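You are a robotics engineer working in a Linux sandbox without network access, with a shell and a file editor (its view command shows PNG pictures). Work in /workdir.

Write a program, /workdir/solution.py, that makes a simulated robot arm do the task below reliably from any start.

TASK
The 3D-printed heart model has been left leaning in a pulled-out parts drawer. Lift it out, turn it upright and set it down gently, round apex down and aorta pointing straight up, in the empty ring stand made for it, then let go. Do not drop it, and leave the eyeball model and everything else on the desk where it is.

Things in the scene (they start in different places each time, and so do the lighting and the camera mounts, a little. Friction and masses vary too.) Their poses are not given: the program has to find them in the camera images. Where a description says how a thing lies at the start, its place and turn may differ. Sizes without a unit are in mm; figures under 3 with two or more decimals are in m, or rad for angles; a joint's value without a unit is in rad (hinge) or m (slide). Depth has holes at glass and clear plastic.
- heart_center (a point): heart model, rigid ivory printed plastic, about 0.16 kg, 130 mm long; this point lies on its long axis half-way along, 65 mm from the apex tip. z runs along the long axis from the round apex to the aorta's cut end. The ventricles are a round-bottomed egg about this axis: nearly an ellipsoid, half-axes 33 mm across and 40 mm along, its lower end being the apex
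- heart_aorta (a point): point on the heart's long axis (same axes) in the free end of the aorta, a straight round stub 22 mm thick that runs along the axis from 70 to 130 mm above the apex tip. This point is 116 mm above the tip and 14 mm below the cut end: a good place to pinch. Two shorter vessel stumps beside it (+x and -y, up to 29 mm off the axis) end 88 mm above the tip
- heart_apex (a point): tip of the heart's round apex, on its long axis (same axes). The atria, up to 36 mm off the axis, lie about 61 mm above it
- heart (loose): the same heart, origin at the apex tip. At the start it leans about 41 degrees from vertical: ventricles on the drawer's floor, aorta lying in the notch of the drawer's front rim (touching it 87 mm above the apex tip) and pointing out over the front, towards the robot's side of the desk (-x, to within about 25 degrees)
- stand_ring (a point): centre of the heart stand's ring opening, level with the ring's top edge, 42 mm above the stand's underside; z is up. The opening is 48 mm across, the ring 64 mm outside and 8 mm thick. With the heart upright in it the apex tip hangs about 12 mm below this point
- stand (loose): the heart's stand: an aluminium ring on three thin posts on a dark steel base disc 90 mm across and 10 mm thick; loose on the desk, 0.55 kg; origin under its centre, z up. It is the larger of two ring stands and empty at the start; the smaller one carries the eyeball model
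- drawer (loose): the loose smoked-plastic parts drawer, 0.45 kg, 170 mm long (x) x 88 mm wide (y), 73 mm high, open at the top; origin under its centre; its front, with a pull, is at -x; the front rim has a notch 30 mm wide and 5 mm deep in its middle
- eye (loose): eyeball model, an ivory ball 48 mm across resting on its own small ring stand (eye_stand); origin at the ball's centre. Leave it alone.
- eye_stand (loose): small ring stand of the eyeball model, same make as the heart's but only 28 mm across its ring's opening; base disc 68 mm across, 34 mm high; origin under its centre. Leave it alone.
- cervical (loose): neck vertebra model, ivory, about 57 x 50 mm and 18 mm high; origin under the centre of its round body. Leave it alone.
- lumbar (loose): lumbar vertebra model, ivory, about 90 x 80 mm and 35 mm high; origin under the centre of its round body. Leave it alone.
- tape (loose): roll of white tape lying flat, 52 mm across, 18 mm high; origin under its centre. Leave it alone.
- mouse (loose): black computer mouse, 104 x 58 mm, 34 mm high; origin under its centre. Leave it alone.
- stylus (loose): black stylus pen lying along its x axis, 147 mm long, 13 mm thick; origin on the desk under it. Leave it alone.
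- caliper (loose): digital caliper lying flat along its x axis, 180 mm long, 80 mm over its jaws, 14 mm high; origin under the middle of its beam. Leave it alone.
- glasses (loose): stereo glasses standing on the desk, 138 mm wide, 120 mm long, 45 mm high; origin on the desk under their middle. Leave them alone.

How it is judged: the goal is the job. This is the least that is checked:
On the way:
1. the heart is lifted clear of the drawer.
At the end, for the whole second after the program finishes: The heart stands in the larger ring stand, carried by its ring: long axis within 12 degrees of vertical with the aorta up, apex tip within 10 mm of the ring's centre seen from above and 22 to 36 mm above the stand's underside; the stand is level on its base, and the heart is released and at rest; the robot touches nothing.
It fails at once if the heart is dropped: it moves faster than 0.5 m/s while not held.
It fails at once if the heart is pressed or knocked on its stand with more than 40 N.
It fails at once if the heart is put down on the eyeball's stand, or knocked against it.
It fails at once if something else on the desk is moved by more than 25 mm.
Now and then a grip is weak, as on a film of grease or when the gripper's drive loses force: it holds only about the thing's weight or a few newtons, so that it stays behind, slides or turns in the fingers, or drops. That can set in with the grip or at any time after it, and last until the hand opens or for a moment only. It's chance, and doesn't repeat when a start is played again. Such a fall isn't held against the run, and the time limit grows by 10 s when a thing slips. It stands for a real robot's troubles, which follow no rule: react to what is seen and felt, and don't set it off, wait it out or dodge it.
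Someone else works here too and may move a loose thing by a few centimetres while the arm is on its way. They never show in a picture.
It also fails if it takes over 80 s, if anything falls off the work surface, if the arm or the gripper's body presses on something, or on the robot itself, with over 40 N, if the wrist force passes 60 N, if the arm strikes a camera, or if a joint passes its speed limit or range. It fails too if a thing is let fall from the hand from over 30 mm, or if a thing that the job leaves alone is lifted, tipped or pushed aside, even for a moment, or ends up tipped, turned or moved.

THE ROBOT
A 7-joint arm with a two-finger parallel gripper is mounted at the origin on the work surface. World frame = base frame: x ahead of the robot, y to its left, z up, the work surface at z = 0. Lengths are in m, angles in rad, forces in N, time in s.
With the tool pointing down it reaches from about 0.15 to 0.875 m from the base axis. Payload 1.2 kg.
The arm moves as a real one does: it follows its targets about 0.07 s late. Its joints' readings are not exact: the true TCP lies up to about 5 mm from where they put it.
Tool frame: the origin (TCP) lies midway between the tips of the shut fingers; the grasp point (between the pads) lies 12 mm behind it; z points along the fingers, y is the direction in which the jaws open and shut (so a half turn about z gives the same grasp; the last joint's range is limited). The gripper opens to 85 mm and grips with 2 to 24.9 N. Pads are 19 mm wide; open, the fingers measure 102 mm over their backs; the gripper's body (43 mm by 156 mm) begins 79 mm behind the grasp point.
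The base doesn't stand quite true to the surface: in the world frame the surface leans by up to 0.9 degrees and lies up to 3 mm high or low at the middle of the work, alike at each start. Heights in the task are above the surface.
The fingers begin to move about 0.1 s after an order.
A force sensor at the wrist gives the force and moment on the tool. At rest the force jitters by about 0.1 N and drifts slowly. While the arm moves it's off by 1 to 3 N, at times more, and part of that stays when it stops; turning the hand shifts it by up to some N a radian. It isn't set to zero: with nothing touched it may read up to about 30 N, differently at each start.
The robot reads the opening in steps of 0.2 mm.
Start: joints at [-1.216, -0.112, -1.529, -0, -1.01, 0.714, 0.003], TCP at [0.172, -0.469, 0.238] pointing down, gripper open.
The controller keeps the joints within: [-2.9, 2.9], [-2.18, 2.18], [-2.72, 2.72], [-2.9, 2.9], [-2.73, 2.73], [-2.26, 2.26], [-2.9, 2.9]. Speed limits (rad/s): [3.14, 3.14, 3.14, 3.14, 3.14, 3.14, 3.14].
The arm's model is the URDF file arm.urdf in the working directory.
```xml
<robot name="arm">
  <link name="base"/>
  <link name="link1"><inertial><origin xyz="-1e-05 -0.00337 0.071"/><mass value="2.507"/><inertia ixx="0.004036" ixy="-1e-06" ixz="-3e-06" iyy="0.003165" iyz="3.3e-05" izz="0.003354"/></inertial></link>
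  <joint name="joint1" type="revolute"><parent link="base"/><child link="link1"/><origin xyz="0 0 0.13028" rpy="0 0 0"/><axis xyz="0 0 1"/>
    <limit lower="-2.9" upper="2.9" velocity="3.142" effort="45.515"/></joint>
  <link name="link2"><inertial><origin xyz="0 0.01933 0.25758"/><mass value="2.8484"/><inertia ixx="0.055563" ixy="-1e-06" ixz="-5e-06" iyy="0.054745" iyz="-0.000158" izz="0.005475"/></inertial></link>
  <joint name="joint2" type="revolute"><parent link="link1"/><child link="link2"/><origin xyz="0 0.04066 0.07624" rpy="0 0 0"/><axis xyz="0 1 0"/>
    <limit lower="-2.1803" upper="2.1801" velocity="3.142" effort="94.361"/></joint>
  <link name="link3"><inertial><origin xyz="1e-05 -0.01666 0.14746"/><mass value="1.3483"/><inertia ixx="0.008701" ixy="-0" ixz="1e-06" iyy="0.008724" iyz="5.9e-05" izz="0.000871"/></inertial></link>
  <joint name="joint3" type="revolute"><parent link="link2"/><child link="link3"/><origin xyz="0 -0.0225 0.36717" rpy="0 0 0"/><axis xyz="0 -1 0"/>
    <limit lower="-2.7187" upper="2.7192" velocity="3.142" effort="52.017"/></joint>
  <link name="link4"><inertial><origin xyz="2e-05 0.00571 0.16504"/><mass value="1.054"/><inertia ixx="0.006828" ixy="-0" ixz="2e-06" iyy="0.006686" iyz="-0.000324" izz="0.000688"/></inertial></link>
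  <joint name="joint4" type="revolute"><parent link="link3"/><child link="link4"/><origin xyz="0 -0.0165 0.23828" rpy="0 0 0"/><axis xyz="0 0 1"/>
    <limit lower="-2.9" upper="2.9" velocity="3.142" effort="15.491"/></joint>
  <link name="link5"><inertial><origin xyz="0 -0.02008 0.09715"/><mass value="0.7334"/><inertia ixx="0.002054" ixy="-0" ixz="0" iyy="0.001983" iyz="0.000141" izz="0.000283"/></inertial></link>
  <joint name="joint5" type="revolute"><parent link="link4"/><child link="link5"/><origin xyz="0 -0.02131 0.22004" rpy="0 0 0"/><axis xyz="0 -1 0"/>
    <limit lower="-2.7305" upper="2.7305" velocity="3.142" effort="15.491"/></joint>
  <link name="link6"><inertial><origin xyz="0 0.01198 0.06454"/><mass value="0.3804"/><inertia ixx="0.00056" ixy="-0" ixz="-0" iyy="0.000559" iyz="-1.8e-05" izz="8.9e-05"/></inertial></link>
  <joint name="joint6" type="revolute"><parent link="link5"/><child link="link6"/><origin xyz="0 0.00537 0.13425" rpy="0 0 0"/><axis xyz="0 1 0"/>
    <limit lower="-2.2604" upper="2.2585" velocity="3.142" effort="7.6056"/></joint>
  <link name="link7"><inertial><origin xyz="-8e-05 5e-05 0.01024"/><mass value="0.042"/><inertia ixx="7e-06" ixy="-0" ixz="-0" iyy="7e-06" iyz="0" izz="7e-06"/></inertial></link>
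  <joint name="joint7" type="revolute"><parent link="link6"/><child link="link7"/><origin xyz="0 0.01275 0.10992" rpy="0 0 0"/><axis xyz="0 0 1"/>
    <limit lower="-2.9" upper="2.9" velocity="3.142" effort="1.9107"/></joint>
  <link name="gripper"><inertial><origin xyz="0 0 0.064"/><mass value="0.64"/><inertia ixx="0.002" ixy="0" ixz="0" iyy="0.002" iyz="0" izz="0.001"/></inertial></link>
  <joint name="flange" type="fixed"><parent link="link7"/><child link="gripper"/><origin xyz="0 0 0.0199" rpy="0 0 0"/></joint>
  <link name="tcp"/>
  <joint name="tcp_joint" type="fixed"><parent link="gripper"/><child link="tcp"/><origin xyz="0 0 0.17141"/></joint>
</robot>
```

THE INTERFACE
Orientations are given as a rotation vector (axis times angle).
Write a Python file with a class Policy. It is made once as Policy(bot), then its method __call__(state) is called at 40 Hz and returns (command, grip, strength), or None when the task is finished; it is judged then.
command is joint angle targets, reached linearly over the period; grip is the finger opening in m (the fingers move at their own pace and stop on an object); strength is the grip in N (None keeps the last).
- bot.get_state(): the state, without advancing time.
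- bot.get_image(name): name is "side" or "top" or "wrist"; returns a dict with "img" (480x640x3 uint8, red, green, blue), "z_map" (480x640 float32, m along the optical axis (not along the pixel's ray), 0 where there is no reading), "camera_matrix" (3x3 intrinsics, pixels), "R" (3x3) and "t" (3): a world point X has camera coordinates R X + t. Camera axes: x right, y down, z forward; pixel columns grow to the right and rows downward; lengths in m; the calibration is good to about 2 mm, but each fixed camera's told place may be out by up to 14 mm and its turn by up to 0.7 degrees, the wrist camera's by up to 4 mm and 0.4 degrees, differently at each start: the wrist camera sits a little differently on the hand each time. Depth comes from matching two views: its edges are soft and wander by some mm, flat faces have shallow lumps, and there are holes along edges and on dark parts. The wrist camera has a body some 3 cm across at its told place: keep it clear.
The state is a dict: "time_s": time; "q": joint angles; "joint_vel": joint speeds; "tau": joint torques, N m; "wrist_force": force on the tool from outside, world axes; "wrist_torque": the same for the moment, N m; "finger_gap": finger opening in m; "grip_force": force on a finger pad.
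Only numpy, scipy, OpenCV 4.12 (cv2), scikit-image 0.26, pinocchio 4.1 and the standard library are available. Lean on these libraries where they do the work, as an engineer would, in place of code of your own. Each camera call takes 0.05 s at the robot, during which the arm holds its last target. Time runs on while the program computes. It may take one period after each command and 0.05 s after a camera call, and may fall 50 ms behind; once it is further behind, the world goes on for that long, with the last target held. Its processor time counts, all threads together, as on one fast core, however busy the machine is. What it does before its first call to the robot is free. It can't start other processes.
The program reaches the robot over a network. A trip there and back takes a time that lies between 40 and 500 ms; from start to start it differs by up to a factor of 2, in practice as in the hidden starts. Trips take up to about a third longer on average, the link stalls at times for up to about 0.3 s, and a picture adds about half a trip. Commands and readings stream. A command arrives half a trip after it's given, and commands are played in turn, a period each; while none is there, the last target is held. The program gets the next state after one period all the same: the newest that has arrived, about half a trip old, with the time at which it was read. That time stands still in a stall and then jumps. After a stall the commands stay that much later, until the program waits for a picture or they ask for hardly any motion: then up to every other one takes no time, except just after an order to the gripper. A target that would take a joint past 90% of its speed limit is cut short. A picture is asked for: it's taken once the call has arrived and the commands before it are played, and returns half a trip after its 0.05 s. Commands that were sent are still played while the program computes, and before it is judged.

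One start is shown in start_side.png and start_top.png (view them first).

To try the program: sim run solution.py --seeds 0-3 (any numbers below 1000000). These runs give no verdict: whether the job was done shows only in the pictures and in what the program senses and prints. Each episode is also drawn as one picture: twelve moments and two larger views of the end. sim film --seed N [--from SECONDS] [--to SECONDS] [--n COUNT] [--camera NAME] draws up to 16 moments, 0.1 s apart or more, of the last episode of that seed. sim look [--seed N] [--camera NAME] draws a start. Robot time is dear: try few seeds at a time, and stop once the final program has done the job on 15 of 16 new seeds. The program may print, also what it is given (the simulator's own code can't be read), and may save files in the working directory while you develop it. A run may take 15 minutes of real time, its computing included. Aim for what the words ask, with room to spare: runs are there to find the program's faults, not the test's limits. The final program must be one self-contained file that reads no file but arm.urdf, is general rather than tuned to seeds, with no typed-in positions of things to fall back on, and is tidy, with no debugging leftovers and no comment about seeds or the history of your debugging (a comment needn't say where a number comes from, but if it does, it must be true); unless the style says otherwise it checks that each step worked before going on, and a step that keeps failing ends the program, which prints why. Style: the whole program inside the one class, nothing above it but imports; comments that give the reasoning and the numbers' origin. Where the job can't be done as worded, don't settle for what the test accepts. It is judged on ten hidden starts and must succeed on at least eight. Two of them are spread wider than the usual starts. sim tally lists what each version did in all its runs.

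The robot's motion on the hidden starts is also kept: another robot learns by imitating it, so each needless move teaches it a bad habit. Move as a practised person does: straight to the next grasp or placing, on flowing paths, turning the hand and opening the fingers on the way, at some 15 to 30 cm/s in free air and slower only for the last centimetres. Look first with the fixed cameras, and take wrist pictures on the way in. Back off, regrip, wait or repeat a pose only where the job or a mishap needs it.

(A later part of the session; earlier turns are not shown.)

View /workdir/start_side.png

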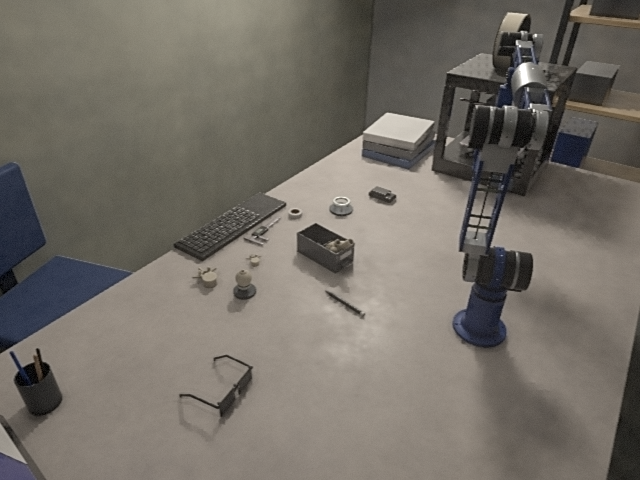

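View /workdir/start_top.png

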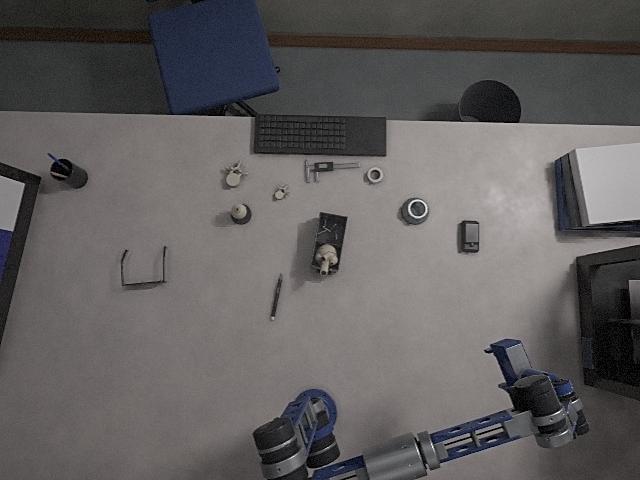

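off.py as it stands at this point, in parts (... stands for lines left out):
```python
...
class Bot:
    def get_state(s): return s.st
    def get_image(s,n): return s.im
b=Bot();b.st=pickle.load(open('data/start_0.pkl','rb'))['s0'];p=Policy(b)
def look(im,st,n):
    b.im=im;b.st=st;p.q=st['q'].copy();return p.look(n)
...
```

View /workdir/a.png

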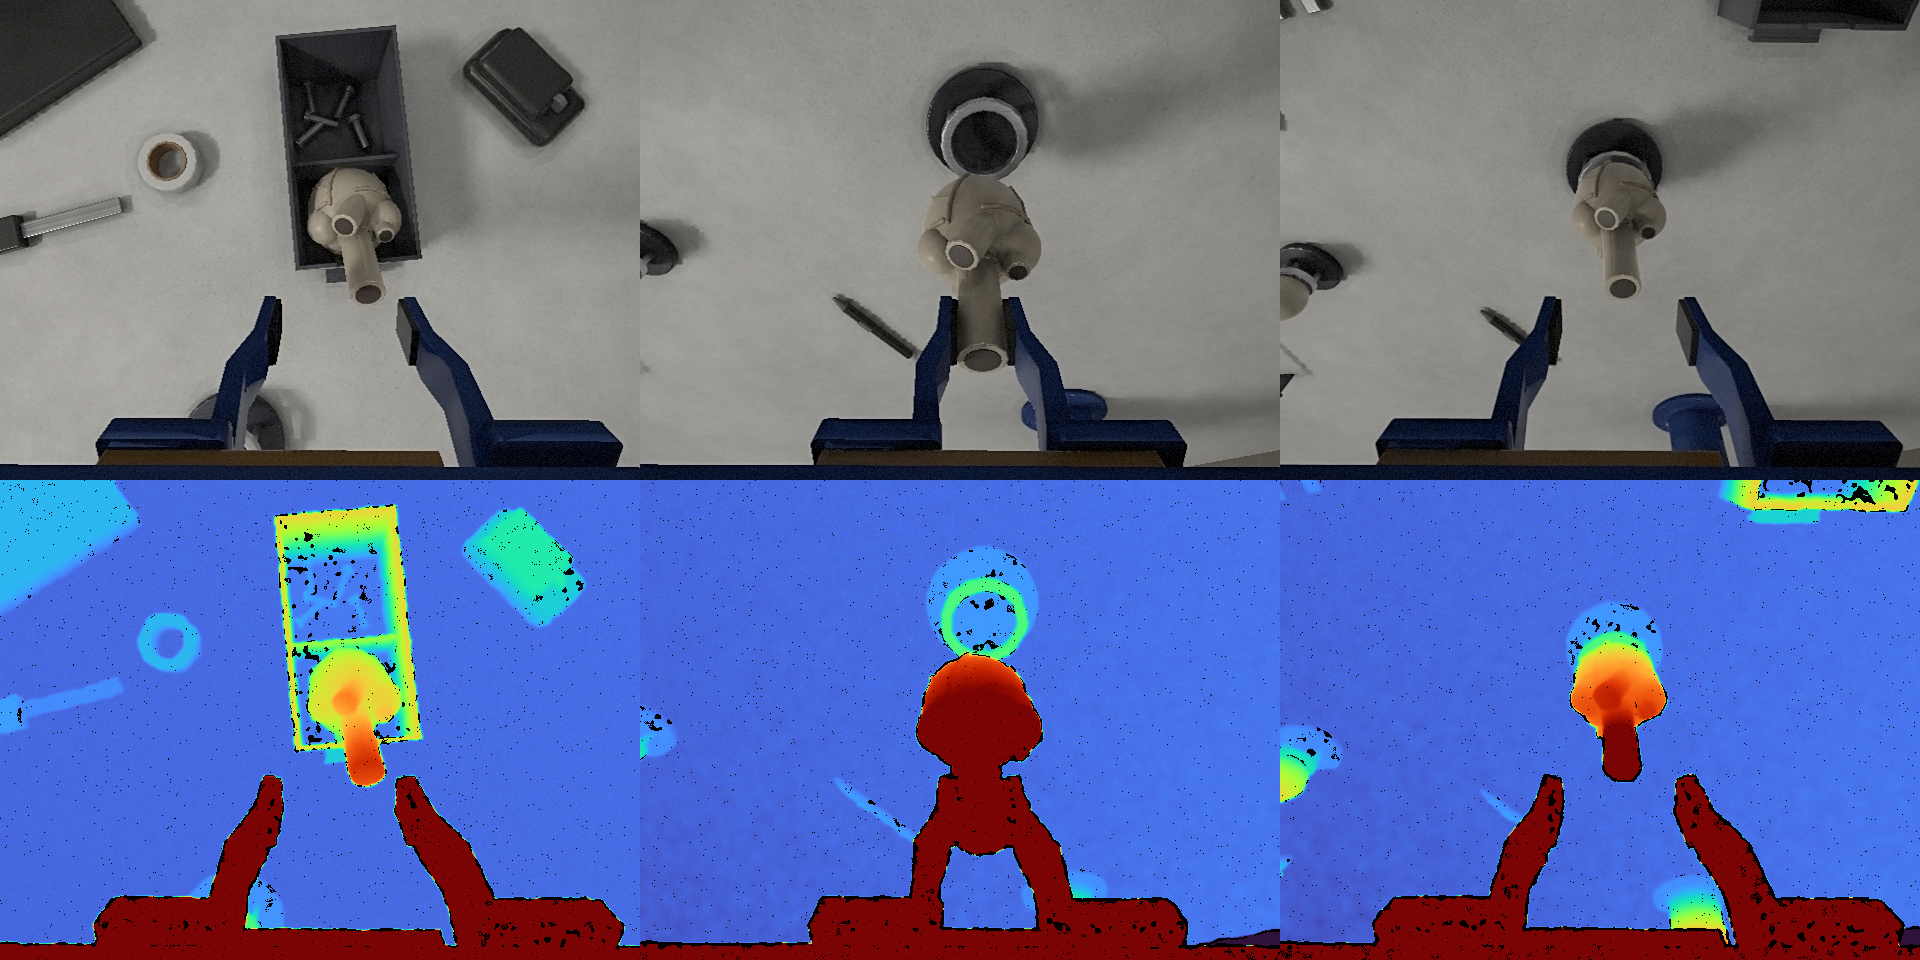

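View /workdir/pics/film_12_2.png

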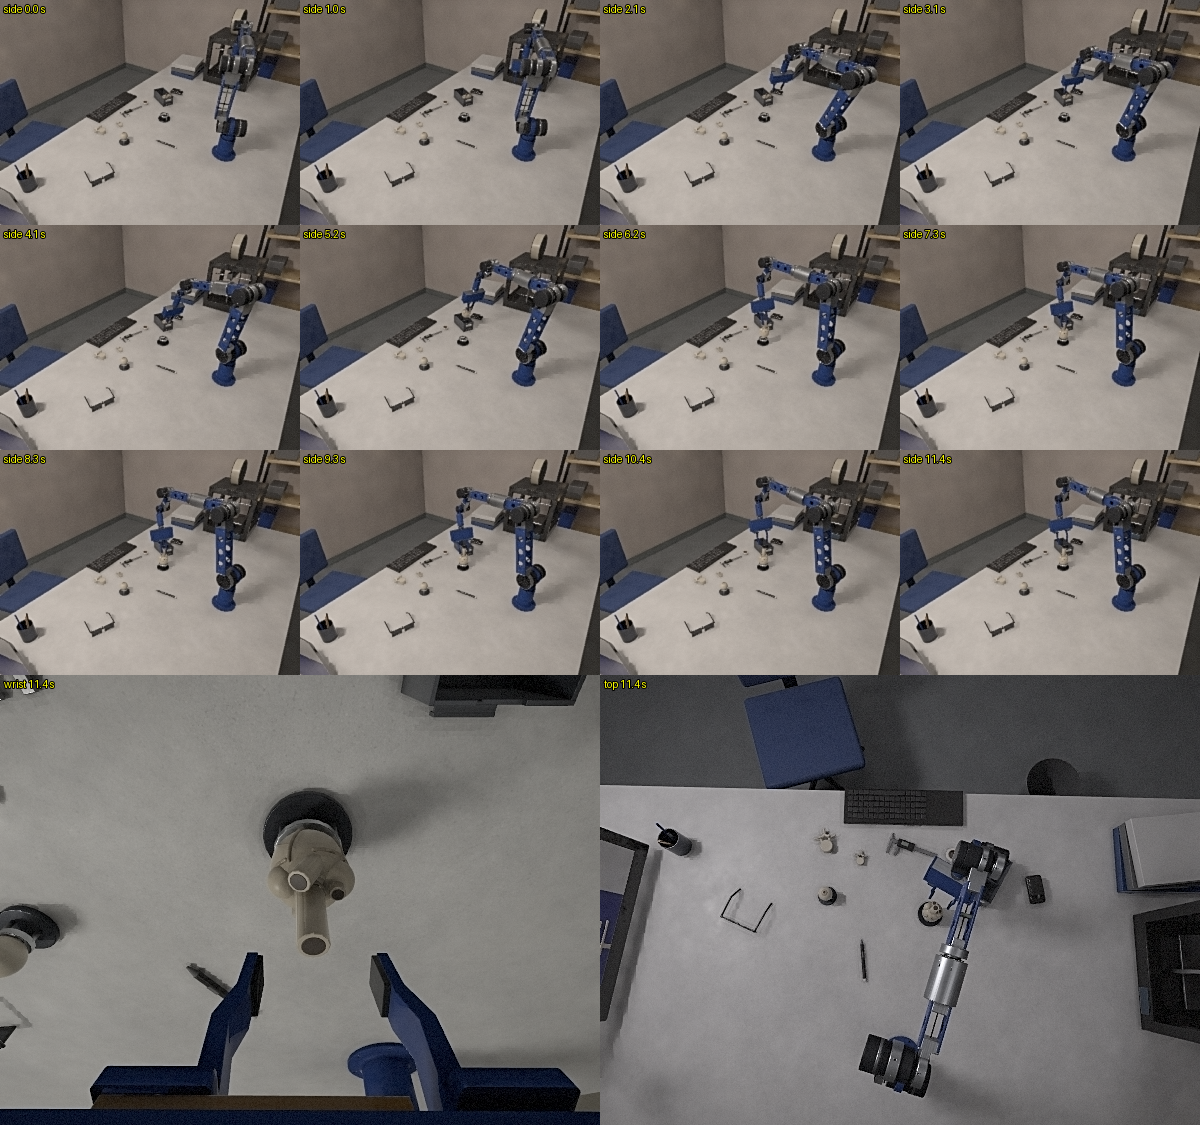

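```bash
cd /workdir; cat > v7.py <<'E'
from util import *
import glob
from scipy.signal import savgol_filter as sg
rows=[]
for f in glob.glob('data/run_*.pkl'):
    ims,log=pickle.load(open(f,'rb'))
    ks=[i['k'] for i in ims]+[len(log)]
    for a,b in zip(ks,ks[1:]):
        if b-a<60: continue
        qc=np.array([l[1] for l in log[a:b]]);q=np.array([l[0]['q'] for l in log[a:b]]);t=np.array([l[0]['time_s'] for l in log[a:b]]);t=t-t[1]+.025;tc=np.arange(b-a)*.025
        out=[]
        for j in range(7):
            ds=np.arange(0,.8,.002);e=[np.std(np.interp(t[1:]-d,tc,qc[:,j])-q[1:,j]) for d in ds];out.append((ds[np.argmin(e)],min(e)))
        print(f,a,np.array(out)[:,0],np.array(out)[:,1]*1e3)
        d=out[5][0];E=np.array([q[:,j]-np.interp(t-d,tc,qc[:,j]) for j in range(7)]).T;V=np.array([np.interp(t-d,tc,np.gradient(qc[:,j])*40) for j in range(7)]).T
        img=np.zeros((300,1500,3),'uint8')
        for j in range(5):
            for Y,c,sc in ((E,(0,0,255),8000),(V,(0,255,0),120)):
                cv2.polylines(img,[np.c_[j*300+t[1:]/t[-1]*290,150-Y[1:,j]*sc].astype('int32')],False,c)
        img[150]=100;rows.append(img)
cv2.imwrite('a.png',np.vstack(rows[:6]))
E
python v7.py
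```

View /workdir/a.png

```text
data/run_6860.pkl 0 [0.304 0.31  0.31  0.314 0.33  0.364 0.306] [1.7838 0.6573 1.4574 1.5362 0.89   1.4385 2.3892]
data/run_6860.pkl 87 [0.322 0.316 0.314 0.314 0.314 0.32  0.314] [2.6814 1.1061 2.1019 1.5766 2.1697 2.4484 2.9731]
data/run_6860.pkl 223 [0.304 0.318 0.346 0.6   0.328 0.332 0.29 ] [2.3921 1.2386 1.7307 1.0353 1.111  1.1024 0.97  ]
data/run_1950.pkl 0 [0.37  0.374 0.376 0.38  0.39  0.414 0.378] [2.5025 1.3749 2.3127 1.5439 0.6762 1.2766 2.079 ]
data/run_1950.pkl 117 [0.366 0.362 0.358 0.36  0.358 0.364 0.362] [2.232  2.1134 3.2542 2.1505 2.4615 2.8953 2.732 ]
data/run_1950.pkl 264 [0.4   0.408 0.414 0.392 0.382 0.382 0.352] [2.7736 1.3797 1.5883 1.5466 0.5021 0.7488 2.6371]
data/run_513.pkl 0 [0.29  0.304 0.304 0.314 0.308 0.326 0.294] [2.0769 0.8643 1.769  2.0426 1.3113 1.9171 2.2815]
data/run_513.pkl 78 [0.294 0.308 0.3   0.3   0.3   0.302 0.3  ] [1.9245 1.4941 2.7403 1.6085 2.096  2.5939 2.4512]
data/run_513.pkl 214 [0.3   0.286 0.298 0.326 0.284 0.288 0.272] [2.1164 0.7031 1.8616 1.395  0.5842 0.7183 1.8394]
```

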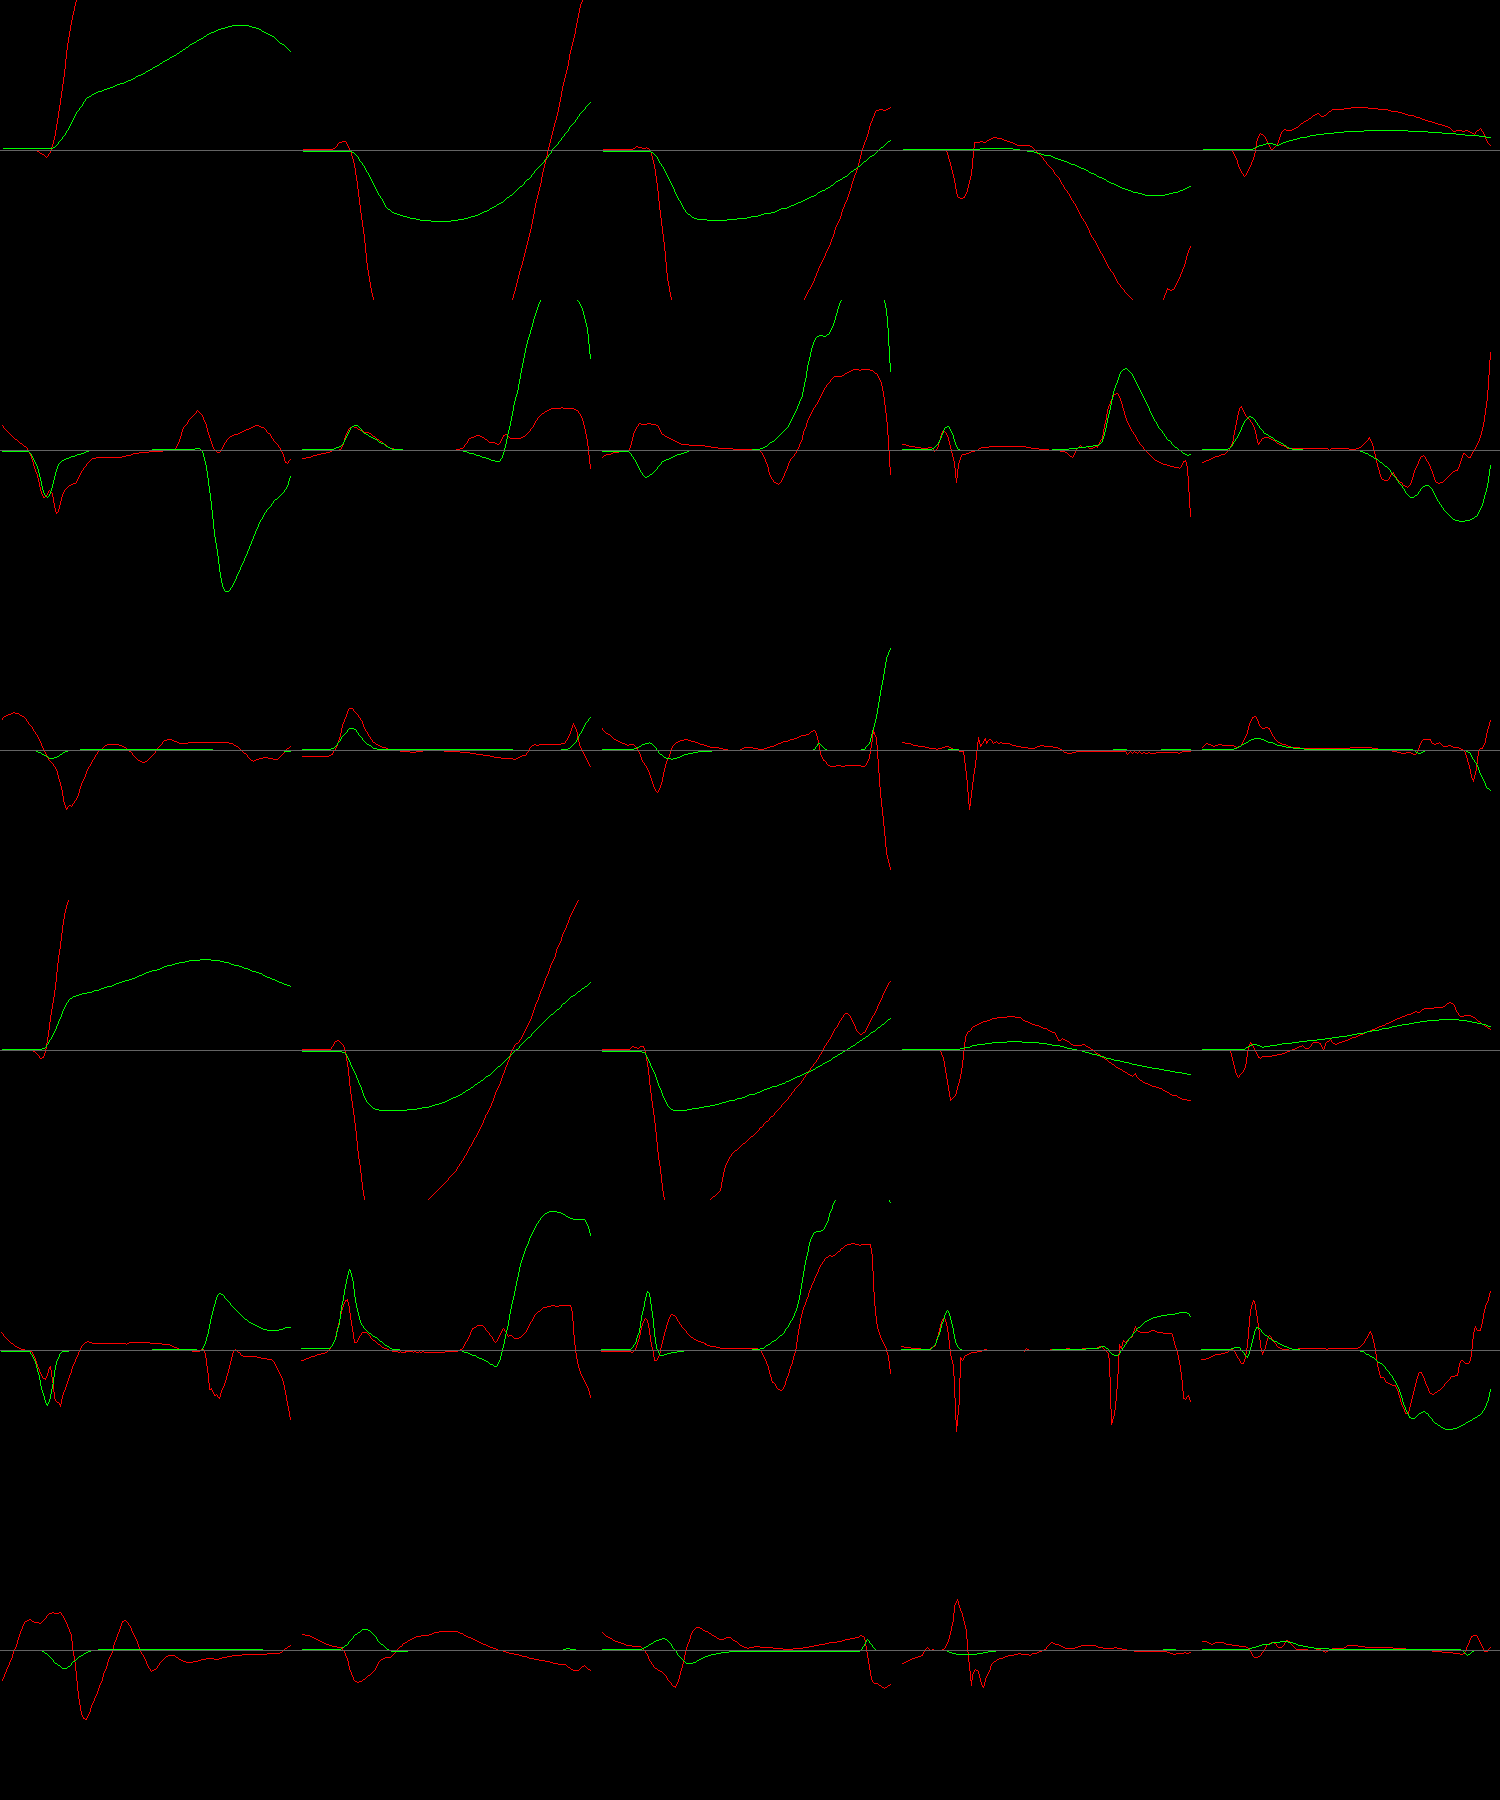

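```bash
cd /workdir; cat > edit1.py <<'E'
s=open('solution.py').read()
def between(a,b,new):
    global s
    i=s.index(a);j=s.index(b,i);s=s[:i]+new+s[j:]
def rep(a,b):
    global s
    assert s.count(a)==1,a
    s=s.replace(a,b)
between('    def job(self):','    # ------------------------------------------------------------------ grasp and seat','''    def job(self):
        """Each yield sends one period's command."""
        try:
            heart = self.survey()
        except self.Mishap as why:
            print(f"Stopped: {why}.")
            return
        for attempt in range(self.TRIES):
            try:
                # After a mishap with the heart still held, only the placing is tried again.
                if not self.holding():
                    if heart is None:
                        heart = yield from self.search()
                    heart, grasp = yield from self.approach(heart, first=attempt == 0)
                    if grasp is None:
                        break
                    yield from self.pick(heart, grasp)
                yield from self.place()
                heart = yield from self.release()
                if self.is_seated(heart):
                    break
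                print(f"The heart leans {self.lean(heart):.0f} degrees or is not down in the ring; taking it again.")
            except self.Mishap as why:
                print(f"Mishap at {self.state['time_s']:.1f} s: {why}.")
                heart = None
        else:
            print(f"Stopped: the heart is not in its ring after {self.TRIES} tries.")
            return
        print(f"Done: the heart stands in its ring, {self.lean(heart):.1f} degrees from upright.")

    def survey(self):
        """Find the ring and the leaning heart from above, before the arm moves."""
        for _ in range(3):
            view = self.look("top")
            self.ring = self.find_ring_from_above(view)
            heart = self.find_heart(view, self.attitudes([self.LEAN], 12, 1))
            if heart is not None and self.ring is not None:
                self.whole_desk = self.scene = self.obstacles(view, heart)
                return self.over_desk(view, heart)
        raise self.Mishap("the top camera shows no " + ("heart" if heart is None else "empty ring stand"))

    def search(self):
        """After a mishap: open the hand and find the heart, whichever way it lies now."""
        yield from self.open_hand()
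        if self.fk(self.q)[2, 3] < self.CROSSING:
            yield from self.move(self.backed_off(self.fk(self.q)))
        for _ in range(2):
            for camera in ("wrist", "top", "side"):
                view = self.look(camera)
                heart = self.find_heart(view, self.any_way)
                if heart is not None:
                    self.scene = self.obstacles(view, heart)
                    return self.over_desk(view, heart)
            # The arm may hide it: swing aside and up, to where the wrist camera sees widely too.
            x, y = self.fk(self.q)[:2, 3]
            swing = pin.exp3((np.arctan2(y, x) - np.copysign(0.45, y)) * self.UP)
            goal = self.pose(swing @ np.diag([-1.0, 1.0, -1.0]), swing @ [0.45, 0.0, 0.28])
            yield from self.move(goal, via=self.way_to(goal), unwind=True)
        raise self.Mishap("no camera shows the heart")

    def approach(self, heart, first):
        """Come in and look from close by. Returns the heart's pose and the grasp, None if none is needed."""
        grasp = self.plan_grasp(heart)
        self.opening = self.OPENING
        for _ in range(4):
            standoff = self.backed_off(grasp)
            yield from self.move(standoff, via=self.way_to(standoff), unwind=True)
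            view = self.look("wrist")
            expected, heart = heart, self.find_heart(view, heart[None, :3, :3] if first else self.any_way, near=heart)
            if heart is None:
                raise self.Mishap("the heart is not where it was seen")
            self.scene = self.obstacles(view, heart)
            if self.is_seated(heart):
                return heart, None
            if first:
                # The top camera's error, up to 3 cm, is much the same at the ring as at the heart.
                error = self.apply(heart, self.EGG) - self.apply(expected, self.EGG)
                self.ring[:2] += np.clip(error[:2], -0.03, 0.03)
                first = False
            grasp = self.plan_grasp(heart)
            aside = (grasp[:3, 3] - standoff[:3, 3]) @ standoff[:3, :2]
            if np.linalg.norm(aside) < 0.05 and self.angle(grasp, standoff) < 0.5:
                return heart, grasp
        raise self.Mishap("the heart does not keep still")

    def pick(self, heart, grasp):
        """Put the fingers around the aorta, shut them, and feel that they have it firmly."""
        # The finger tips reach the aorta's end 28 mm before the grasp: be in line by then.
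        in_line = grasp[:3, 3] - 0.045 * grasp[:3, 2]
        yield from self.move(grasp, via=[in_line], turn=(0.0, 0.6), speed=0.15, end_speed=0.05)
        self.held = np.linalg.inv(grasp) @ heart
        for _ in range(2):
            self.opening, self.strength = 0.0, self.GRIP
            shut_for = 0.0
            for _ in range(int(2.5 / self.DT)):
                yield
                if self.holding() and self.state["grip_force"] > 0.6 * self.GRIP:
                    return
                shut_for += self.DT * (self.state["finger_gap"] < 0.028)
                if shut_for > 0.6:
                    break
            if not self.holding():
                raise self.Mishap(f"the fingers stopped at {self.state['finger_gap'] * 1e3:.0f} mm, not on the aorta")
            print(f"The grip feels weak ({self.state['grip_force']:.1f} N); gripping again.")
            yield from self.open_hand()
        raise self.Mishap("the grip stays weak")

    def place(self):
        """Lift the heart out, turn it upright on the way, and lower it until the ring carries it."""
        yield from self.follow(self.plan_carry(), start_speed=0.05, guard=self.guard_grip)
        for _ in range(6):
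            view = self.look("wrist")
            self.find_held_heart(view)
            ring = self.find_ring_close_by(view)
            seen_close = ring is not None
            if not seen_close:
                ring = self.find_ring_from_above(self.look("top"))
            if ring is not None:
                self.ring = ring
            seat = self.seat_pose(view.tool, 0.0)
            aside = self.apply(seat, self.held[:3, 3]) - self.apply(view.tool, self.held[:3, 3])
            if seen_close and np.linalg.norm(aside[:2]) < 0.05 and self.angle(seat, view.tool) < 0.2:
                if (yield from self.lower(seat)):
                    return
                self.strength = self.GRIP
                way = self.route(self.hover_pose(seat))
            elif ring is None:
                # The heart may be hiding the ring: look from further to the side.
                way = self.route(self.hover_pose(seat, aside=0.06))
            else:
                print("The heart has turned in the fingers or the stand has moved; lining up again.")
                way = self.plan_carry(rise=False)
            yield from self.follow(way, speed=0.15, guard=self.guard_grip)
        raise self.Mishap("the ring stand is not to be seen" if ring is None else "the heart will not seat in the ring")

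    def lower(self, seat):
        """Lower the heart into the ring by touch. True if the ring took it at the expected height."""
        self.strength = self.GRIP_SEATING
        felt = [self.state["wrist_force"][2]]

        def height():
            return self.fk(self.state["q"])[2, 3] - seat[2, 3]

        def touched():
            self.guard_grip()
            felt.append(self.state["wrist_force"][2])
            # Twice the heart's weight; more further up, where the arm is fast and the sensor less true.
            return min(felt[-3:]) - np.median(felt) > (3.0 if height() < 0.004 else 5.0)

        # The arm gives about 1 mm to 3.5 N. A round trip of readings and commands takes up to half
        # a second, so at the creeping speed the heart is pressed by at most 10 N more than is felt.
        past, creep = 0.005, 0.006
        way = self.route(self.shifted(seat, -past * self.UP), via=[seat[:3, 3] + 0.024 * self.UP], turn=(0.0, 0.6))
        touch = yield from self.follow(way, speed=0.10, end_speed=creep, slow_for=past + 0.001, guard=touched, brake=0.05)
        for _ in range(int(1.0 / self.DT)):
            if touch or height() < 0.0005 - past:
                break
            yield
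            touch = touched()
        if touch:
            contact = height()
            if contact > 0.003:
                print(f"The heart met something {contact * 1e3:.0f} mm early; lining up again.")
                return False
            # Take back what was commanded beyond the touch, so the ring bears only the weight.
            here = self.fk(self.q)
            yield from self.move(self.shifted(here, (seat[2, 3] + contact + 0.0005 - here[2, 3]) * self.UP), ease=0.1)
            return True
        # Nothing felt: a weak grip lets the ring push the heart up between the pads. See if that is so.
        view = self.look("wrist")
        self.find_held_heart(view)
        heart = view.tool @ self.held
        return self.is_seated(heart) and np.linalg.norm((heart[:3, 3] - self.ring)[:2]) < 0.005

    def release(self):
        """Let go, draw the fingers off the aorta and look. Returns the heart's pose."""
        expected = self.fk(self.q) @ self.held
        yield from self.open_hand()
        yield from self.move(self.backed_off(self.fk(self.q)), speed=0.15)
        view = self.look("wrist")
        heart = self.find_heart(view, expected[None, :3, :3], near=expected)
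        if heart is None:
            raise self.Mishap("the heart is not in the ring after letting go")
        self.scene = self.obstacles(view, heart)
        return heart

    def open_hand(self):
        self.opening = self.OPENING
        for _ in range(int(2.0 / self.DT)):
            if self.state["finger_gap"] > 0.030:
                return
            yield
        raise self.Mishap("the fingers do not open")

    @staticmethod
    def lean(heart):
        return np.degrees(np.arccos(np.clip(heart[2, 2], -1, 1)))

    def is_seated(self, heart):
        """Upright, with the apex as high over the desk as only the ring holds it.

        The seated heart hides the ring, hence no closer test of its place. The bounds are the
        job's 12 degrees and 22 to 36 mm, less a margin for measuring.
        """
        apex = heart[:3, 3]
        height = apex[2] - np.append(apex[:2], 1) @ self.scene.desk
        return self.lean(heart) < 8 and 0.026 < height < 0.033 and np.linalg.norm((apex - self.ring)[:2]) < 0.06

    def holding(self):
        return self.opening == 0 and 0.017 < self.state["finger_gap"] < 0.028

    def guard_grip(self):
        if not self.holding():
            raise self.Mishap("the heart slipped out of the fingers")

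''')
between('    def clearance(self, tool):','    def plan_grasp','''    def clearance(self, tool, scene):
        """Least distance from the hand to the desk and to the things seen on it."""
        centres = self.apply(tool, self.hand[:, :3])
        to_things = scene.tree.query(centres, distance_upper_bound=0.08)[0]
        if not scene.close:
            # A fixed camera is too coarse to judge room for the fingers; the wrist camera will.
            to_things[self.hand[:, 3] < 0.02] = np.inf
        to_desk = centres[:, 2] - centres[:, :2] @ scene.desk[:2] - scene.desk[2]
        return (np.minimum(to_things, to_desk) - self.hand[:, 3]).min()

''')
between('        best, least = None, np.inf\n        for cost, grasp','    # ------------------------------------------------------------------ motion','''        best, least = None, np.inf
        for cost, grasp in sorted(options, key=lambda option: option[0]):
            if cost >= least:
                break
            room = min(self.clearance(self.shifted(grasp, -back * grasp[:3, 2]), self.scene) for back in (0, 0.03))
            cost += 200 * max(0.0, 0.003 - room)
            if cost >= least or room < (-0.004 if self.scene.close else -0.02):
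                continue
            # The arm must also get to the look before the grasp, and to the top of the lift after it.
            lifted = self.shifted(grasp, 0.11 * self.UP)
            if all(self.posture(pose) is not None for pose in (grasp, self.backed_off(grasp), lifted)):
                best, least = grasp, cost
        if best is None:
            raise self.Mishap("the aorta cannot be reached as the heart lies")
        return best

    def seat_pose(self, tool, heading):
        """The tool pose that stands the held heart in the ring: righted the short way, then turned by `heading`."""
        righted = Rotation.align_vectors([self.UP], [(tool @ self.held)[:3, 2]])[0].as_matrix()
        frame = pin.exp3(heading * self.UP) @ righted @ tool[:3, :3]
        return self.pose(frame, self.ring - self.SEAT_DEPTH * self.UP - frame @ self.held[:3, 3])

    def hover_pose(self, seat, aside=0.008):
        """Above the seat, and a little away from the camera so that the heart hides less of the ring."""
        away = -(seat[:3, :3] @ self.CAMERA_AT) * [1, 1, 0]
        return self.shifted(seat, self.HOVER * self.UP + aside * away / np.linalg.norm(away))

    def backed_off(self, tool):
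        return self.shifted(tool, -self.STANDOFF * tool[:3, 2])

    def plan_carry(self, rise=True):
        """The way to hover upright over the ring. The heart may face any way: take the easiest for the arm."""
        tool, egg = self.fk(self.q), self.apply(self.held, self.EGG)
        options = []
        for heading in np.radians(np.arange(-165, 181, 15)):
            seat = self.seat_pose(tool, heading)
            q = self.posture(seat)
            if q is not None:
                cost = (0.5 if rise else 3.0) * abs(heading) + 0.5 * (q[6] - self.q[6]) ** 2 + q[3] ** 2
                options.append((cost + 200 * max(0.0, 0.015 - self.clearance(seat, self.whole_desk)), seat))
        for _, seat in sorted(options, key=lambda option: option[0]):
            if self.posture(self.backed_off(seat)) is None:
                continue
            hover = self.hover_pose(seat)
            start, end = self.apply(tool, egg), self.apply(hover, egg)
            try:
                if not rise and np.linalg.norm((end - start)[:2]) < 0.07:
                    return self.route(hover, pivot=egg)
                # The compartment leaves the egg only 3 mm of play, so it goes straight up, and the
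                # turn begins 50 mm up, where its widest part is past the rim.
                top = [np.append(point[:2], self.CARRY_HEIGHT) for point in (start, end)]
                via = [top[0], self.bow(*top), top[1]]
                length = np.linalg.norm(np.diff([start, *via, end], axis=0), axis=1).sum()
                return self.route(hover, via=via, pivot=egg, turn=(min(0.05 / length, 0.4), 1.0))
            except self.Mishap:
                continue
        raise self.Mishap("the ring cannot be reached with the heart upright")

''')
between('    def ik(self','    @staticmethod\n    def bow','''    def ik(self, goal, q):
        """Joints for a tool pose, found from q on, or None. Their ranges are not looked at here.

        Joints 5 and 6 are parallel, so the spare freedom is how they share the wrist's bend. Joint 5
        takes 0.586 of it, as in the start posture, and less far out, which lengthens the forearm.
        """
        span = np.linalg.norm(goal[:3, 3] - self.HAND_LENGTH * goal[:3, 2] - self.SHOULDER)
        part = 0.586 - 0.55 * self.smoothstep((span - 0.62) / 0.30)
        share = np.array([0, 0, 0, 0, 1 - part, part, 0])
        q = q.copy()
        for _ in range(20):
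            tool = self.fk(q)
            error = np.concatenate([goal[:3, 3] - tool[:3, 3], pin.log3(goal[:3, :3] @ tool[:3, :3].T),
                                    [-share @ q]])
            if np.abs(error[:6]).max() < 5e-5:
                return q
            jac = np.vstack([pin.computeFrameJacobian(self.model, self.data, q, self.tcp,
                                                      pin.LOCAL_WORLD_ALIGNED), share])
            step = np.linalg.solve(jac.T @ jac + 1e-5 * np.eye(7), jac.T @ error)
            q += step * min(1.0, 0.5 / np.abs(step).max())
        return None

    def in_range(self, q, margin):
        return np.all((q > self.model.lowerPositionLimit + margin) & (q < self.model.upperPositionLimit - margin))

    def posture(self, goal):
        """Comfortable joints for a tool pose, elbow up and wrist bent down as at the start, or None."""
        wrist = goal[:3, 3] - self.HAND_LENGTH * goal[:3, 2]
        q = self.rest_posture.copy()
        q[0] = np.arctan2(wrist[1], wrist[0])
        q[6] = pin.log3(self.fk(q)[:3, :3].T @ goal[:3, :3])[2]
        q = self.ik(goal, q)
        if q is None:
            return None
        q[6] = (q[6] + np.pi) % (2 * np.pi) - np.pi
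        # A nearly straight wrist or elbow is close to a singularity.
        bent = q[5] - q[4] > 0.4 and q[2] < -0.35 and abs(q[3]) < 1.7
        return q if bent and self.in_range(q, 0.12) else None

    @staticmethod
    def smoothstep(x):
        x = np.clip(x, 0, 1)
        return x * x * (3 - 2 * x)

''')
between('    def way_to','    @staticmethod\n    def rounded','''    def way_to(self, goal):
        """Corners that take the empty hand over everything on the desk and in along its fingers."""
        start, end = self.fk(self.q)[:3, 3], goal[:3, 3]
        if np.linalg.norm(end - start) < 0.06 and self.angle(self.fk(self.q), goal) < 0.5:
            return []
        rise = np.append(start[:2], max(start[2], self.CROSSING))
        drop = np.append(end[:2], max(end[2], self.CROSSING))
        return [rise, self.bow(rise, drop), drop]

''')
rep("over everything on the desk and in along its fingers.","over everything on the desk.")
between('    def move(self','    # ------------------------------------------------------------------ pictures','''    def route(self, goal, via=(), pivot=np.zeros(3), turn=(0.0, 1.0), unwind=False):
        """The joints' way to a tool pose, as a function of progress from 0 to 1.

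        The point `pivot` of the tool frame passes the corners `via`, and the hand turns during the
        share `turn` of the way. With `unwind` the last joint goes the long way round if it must.
        """
        tool = self.fk(self.q)
        points, along = self.rounded([self.apply(tool, pivot), *via, self.apply(goal, pivot)])
        length, spin = along[-1], pin.log3(goal[:3, :3] @ tool[:3, :3].T)
        knots = np.linspace(0, 1, 12 + int(max(length / 0.010, np.linalg.norm(spin) / 0.06)))
        points = np.column_stack([np.interp(knots * length, along, points[:, i]) for i in range(3)])
        turned = self.smoothstep((knots - turn[0]) / (turn[1] - turn[0]))
        joints = [self.q]
        for point, share in zip(points[1:], turned[1:]):
            frame = pin.exp3(share * spin) @ tool[:3, :3]
            joints.append(self.ik(self.pose(frame, point - frame @ pivot), joints[-1]))
            if joints[-1] is None or np.abs(joints[-1] - joints[-2]).max() > 0.6:
                raise self.Mishap("the arm cannot follow the way there")
        joints = np.array(joints)
        if unwind:
            last = (joints[-1, 6] + np.pi) % (2 * np.pi) - np.pi
            joints[:, 6] = joints[0, 6] + turned * (last - joints[0, 6])
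        if not self.in_range(joints, 0.03):
            raise self.Mishap("the way there leaves a joint's range")
        return SimpleNamespace(joints=CubicSpline(knots, joints), points=CubicSpline(knots, points), length=length)

    def follow(self, way, speed=CRUISE, start_speed=CRUISE, end_speed=CRUISE, slow_for=0.008,
               guard=None, ease=0.45, brake=0.2):
        """Run along a route in one flowing move, its first and last `slow_for` metres at the given speeds.

        A bump, or a guard that raises Mishap or returns True, brings the arm to rest within `brake`
        seconds. Returns True if the guard did.
        """
        # Time each bit of the way by the tightest of: the hand's speed, 1 m/s2 in the bends, and
        # 1.5 rad/s (half the joints' limit). Smoothing over `ease` seconds then softens every change.
        s = np.linspace(0, 1, 400)
        mid = (s[1:] + s[:-1]) / 2
        limit = np.minimum.reduce([start_speed + 4 * np.maximum(mid * way.length - slow_for, 0),
                                   end_speed + 4 * np.maximum((1 - mid) * way.length - slow_for, 0),
                                   np.full_like(mid, speed)])
        spans = np.diff(s) * np.maximum.reduce([way.length / limit,
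                                                np.sqrt(np.linalg.norm(way.points(mid, 2), axis=1) / 1.0),
                                                np.abs(way.joints(mid, 1)).max(axis=1) / 1.5])
        times = np.append(0, np.cumsum(spans + 1e-9))
        window = np.hanning(int(ease / self.DT) + 2)[1:-1]
        clock = np.arange(1 - len(window), np.ceil(times[-1] / self.DT) + len(window)) * self.DT
        progress = np.convolve(np.interp(clock, times, s), window / window.sum(), "valid")

        def load():
            return np.linalg.norm(self.state["wrist_force"] - self.force_zero)

        too_much = load() + self.BUMP
        tick, rate, stopping, mishap = 0.0, 1.0, False, None
        while tick < len(progress) - 1:
            if not stopping:
                try:
                    stopping = bool(guard and guard())
                    if not stopping and load() > too_much:
                        raise self.Mishap("the hand met something on its way")
                except self.Mishap as why:
                    stopping, mishap = True, why
            if stopping:
                rate -= self.DT / brake
                if rate <= 0:
                    break
            tick += rate
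            self.q = way.joints(np.interp(tick, np.arange(len(progress)), progress))
            yield
        if mishap:
            raise mishap
        return stopping

    def move(self, goal, via=(), turn=(0.0, 1.0), unwind=False, **pace):
        yield from self.follow(self.route(goal, via, turn=turn, unwind=unwind), **pace)

''')
between('    def obstacles','    # ------------------------------------------------------------------ the heart','''    def over_desk(self, view, heart):
        """A fixed camera's heights may be 2 cm out; the desk, within 3 mm of z = 0, is the better datum."""
        return heart if view.close else self.shifted(heart, -(np.append(heart[:2, 3], 1) @ view.desk) * self.UP)

    def obstacles(self, view, heart):
        """What stands on the desk, less the heart and the robot's own hand."""
        low = view.sharp & (view.height > 0.012) & (view.height < 0.10)
        points, heights = (values[low][::5 if view.close else 1] for values in (view.points, view.height))
        # A fixed camera smears the heart's outline by about a centimetre.
        keep = self.heart_distance(self.apply(np.linalg.inv(heart), points))[0] > (0.006 if view.close else 0.015)
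        keep &= cKDTree(self.apply(self.fk(self.q), self.hand[:, :3])).query(points, distance_upper_bound=0.03)[0] > 0.02
        if view.close:
            return SimpleNamespace(close=True, desk=view.desk, tree=cKDTree(points[keep]))
        return SimpleNamespace(close=False, desk=np.zeros(3), tree=cKDTree(np.column_stack([points[:, :2], heights])[keep]))

''')
between('    def find_held_heart','    # ------------------------------------------------------------------ the ring','''    def find_held_heart(self, view):
        """Measure the heart's pose in the tool frame anew. A weak pinch lets it swing about the jaws' axis."""
        self.guard_grip()
        expected = view.tool @ self.held
        swings = Rotation.from_rotvec(np.radians(np.arange(-80, 81, 20))[:, None] * view.tool[:3, 1]).as_matrix()
        heart = self.find_heart(view, swings @ expected[:3, :3], near=expected)
        if heart is None:
            raise self.Mishap("the wrist camera does not show the heart in the hand")
        self.held = np.linalg.inv(view.tool) @ heart
        self.scene = self.obstacles(view, heart)

''')
rep('''        self.opening = self.state["finger_gap"]
''','''        self.rest_posture = self.q.copy()
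        self.force_zero = np.array(self.state["wrist_force"])
        self.opening = self.state["finger_gap"]
''')
rep('''        self.build_hand_model()
''','''        self.build_hand_model()
        self.any_way = self.attitudes(np.radians([15, 45, 75, 105, 140]), 8, 4)
''')
rep('''    # The wrist camera's told''','''    # From arm.urdf: the height of joint 2, and the length from joint 6 to the TCP.
    SHOULDER = np.array([0.0, 0.0, 0.2065])
    HAND_LENGTH = 0.3012

    # The wrist camera's told''')
rep('''    STANDOFF = 0.065            # the finger tips are then 30 mm above the aorta's end
''','''    STANDOFF = 0.070            # back from the grasp: the finger tips are 4 cm clear of the aorta's end
    CROSSING = 0.150            # of the empty hand's tips: over the heart, which stands up to 116 mm high
''')
rep('CROSSING = 0.150            # of the empty hand\'s tips: over the heart, which stands up to 116 mm high','CROSSING = 0.150            # height of the empty hand\'s tips: the leaning heart reaches 116 mm')
open('solution.py','w').write(s)
E
python edit1.py
cat > kin.py <<'E'
from util import *
from types import SimpleNamespace as NS
from scipy.spatial import cKDTree
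from scipy.spatial.transform import Rotation as Ro
from solution import Policy
import collections,time,sys
class Bot:
    def get_state(s): return st
st=pickle.load(open('data/start_0.pkl','rb'))['s0'];p=Policy(Bot());q0=p.q.copy()
p.whole_desk=p.scene=NS(close=True,desk=np.zeros(3),tree=cKDTree(np.array([[9,9,9.]])))
rng=np.random.default_rng(1)
def run(g,Q):
    for _ in g:Q.append(p.q.copy())
for mode in ('drawer','lying','turned'):
    res=collections.Counter();Ts=[];V=[];cp=[]
    for n in range(250):
        def pos():
            while 1:
                x=np.array([rng.uniform(.33,.76),rng.uniform(-.5,.5)])
                if np.hypot(*x)<.8:return x
        p.ring=np.r_[pos(),.042];c=pos();p.q=q0.copy()
        if mode=='lying':
            lean=np.radians(rng.uniform(80,106));yaw=rng.uniform(-np.pi,np.pi);z=.033
            p.q=p.posture(p.pose(Ro.from_euler('ZY',[rng.uniform(-.7,.7),np.pi]).as_matrix(),np.r_[c*.9+rng.normal(0,.03,2),.2]))
            if p.q is None: continue
        else: lean=p.LEAN;yaw=rng.uniform(-.8,.8);z=.039
        R=Ro.from_euler('ZY',[yaw,-lean]).as_matrix();H=p.pose(R,np.r_[c,z]-R@p.EGG);Q=[p.q.copy()];stage='plan'
        try:
            t=time.process_time();g=p.plan_grasp(H);t1=time.process_time()-t;so=p.backed_off(g);stage='appr'
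            run(p.move(so,via=p.way_to(so),unwind=True),Q);stage='replan';g=p.plan_grasp(H)
            run(p.move(g,via=[g[:3,3]-.045*g[:3,2]],speed=.15,end_speed=.05),Q);p.held=np.linalg.inv(g)@H;stage='carry'
            t=time.process_time();w=p.plan_carry();cp.append((t1,time.process_time()-t));run(p.follow(w,start_speed=.05),Q)
            if mode=='turned':
                stage='turn';c0=np.array([0,0,-.012]);Rr=Ro.from_rotvec([0,rng.choice([-.7,.5]),0]).as_matrix();p.held=p.pose(Rr,c0-Rr@c0)@p.held;run(p.follow(p.plan_carry(False)),Q)
            stage='seat';seat=p.seat_pose(p.fk(p.q),0);run(p.move(seat),Q);stage='back';run(p.move(p.backed_off(seat)),Q)
            sl=round(np.degrees(np.arccos(-p.held[2,2])));res['ok',sl]+=1;Ts.append(len(Q)/40);V.append(abs(np.diff(Q,axis=0)).max()*40)
        except p.Mishap as e:
            res[stage,str(e)]+=1
            if len(sys.argv)>1:print(mode,stage,c.round(2),round(yaw-np.arctan2(c[1],c[0]),2),p.ring[:2].round(2),p.q.round(2))
    print(mode,dict(res),np.percentile(Ts,[50,100]),max(V),np.percentile(cp,[50,100],axis=0))
E
python kin.py 1
```

```text
drawer {('ok', 20): 250} [ 7.7375 10.95  ] 1.643299530883744 [[0.0031 0.0115]
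 [0.004  0.0168]]
lying appr [0.58 0.12] 2.87 [ 0.61 -0.45] [ 0.24 -0.08 -1.58 -0.   -0.96  0.68  0.08]
lying plan [ 0.62 -0.37] 3.0 [0.58 0.35] [-0.52  0.21 -1.3  -0.   -0.8   0.83 -0.6 ]
lying plan [ 0.55 -0.03] -3.04 [0.74 0.13] [-0.11 -0.07 -1.57 -0.   -0.96  0.68 -0.8 ]
lying plan [ 0.37 -0.07] 3.32 [0.54 0.33] [-0.07 -0.45 -1.88  0.   -1.    0.71 -0.08]
lying plan [0.7  0.21] -3.23 [ 0.5  -0.12] [ 0.25  0.22 -1.29 -0.   -0.79  0.84  0.76]
lying plan [ 0.71 -0.28] 3.3 [ 0.58 -0.24] [-0.42  0.38 -1.16 -0.   -0.48  1.12 -0.74]
lying plan [ 0.69 -0.29] 3.47 [0.63 0.43] [-0.36  0.24 -1.27 -0.   -0.75  0.88 -0.64]
lying plan [0.4  0.07] 0.1 [0.74 0.05] [-0.02 -0.44 -1.87  0.   -1.    0.71 -0.71]
lying appr [ 0.67 -0.36] -2.42 [0.74 0.24] [-0.51  0.27 -1.25 -0.   -0.7   0.92 -0.75]
lying plan [ 0.37 -0.05] -2.67 [0.61 0.44] [ 0.02 -0.49 -1.9   0.   -1.01  0.72  0.08]
lying plan [ 0.65 -0.32] 2.65 [0.42 0.01] [-0.48  0.27 -1.25 -0.   -0.69  0.93 -0.76]
lying plan [ 0.38 -0.37] 2.9 [ 0.73 -0.15] [-0.67 -0.2  -1.69  0.   -0.97  0.69 -1.12]
lying plan [ 0.63 -0.45] 2.85 [0.6  0.44] [-0.59  0.37 -1.17 -0.   -0.5   1.1   0.04]
lying plan [ 0.64 -0.3 ] 3.5 [ 0.55 -0.43] [-0.37  0.14 -1.36 -0.   -0.9   0.74 -1.  ]
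lying plan [ 0.46 -0.18] -0.27 [0.36 0.38] [-0.28 -0.38 -1.83  0.   -0.99  0.7  -0.13]
lying plan [0.5  0.32] -3.07 [ 0.55 -0.14] [ 0.63  0.06 -1.44  0.   -0.95  0.69  0.5 ]
lying plan [0.62 0.43] -3.61 [ 0.74 -0.02] [ 0.63  0.29 -1.24 -0.   -0.66  0.95  0.63]
lying plan [0.6  0.18] -3.04 [0.39 0.44] [ 0.31  0.   -1.5   0.   -0.96  0.68  0.75]
lying {('ok', 35): 104, ('ok', 50): 92, ('ok', 62): 24, ('appr', "the way there leaves a joint's range"): 1, ('plan', 'the aorta cannot be reached as the heart lies'): 16, ('ok', 74): 12, ('appr', 'the arm cannot follow the way there'): 1} [7.15  9.725] 1.821620357558591 [[0.0021 0.0124]
 [0.0171 0.0339]]
turned {('ok', 60): 118, ('ok', 9): 132} [ 8.7   12.225] 1.8978645956483575 [[0.0031 0.0117]
 [0.0041 0.0174]]
```

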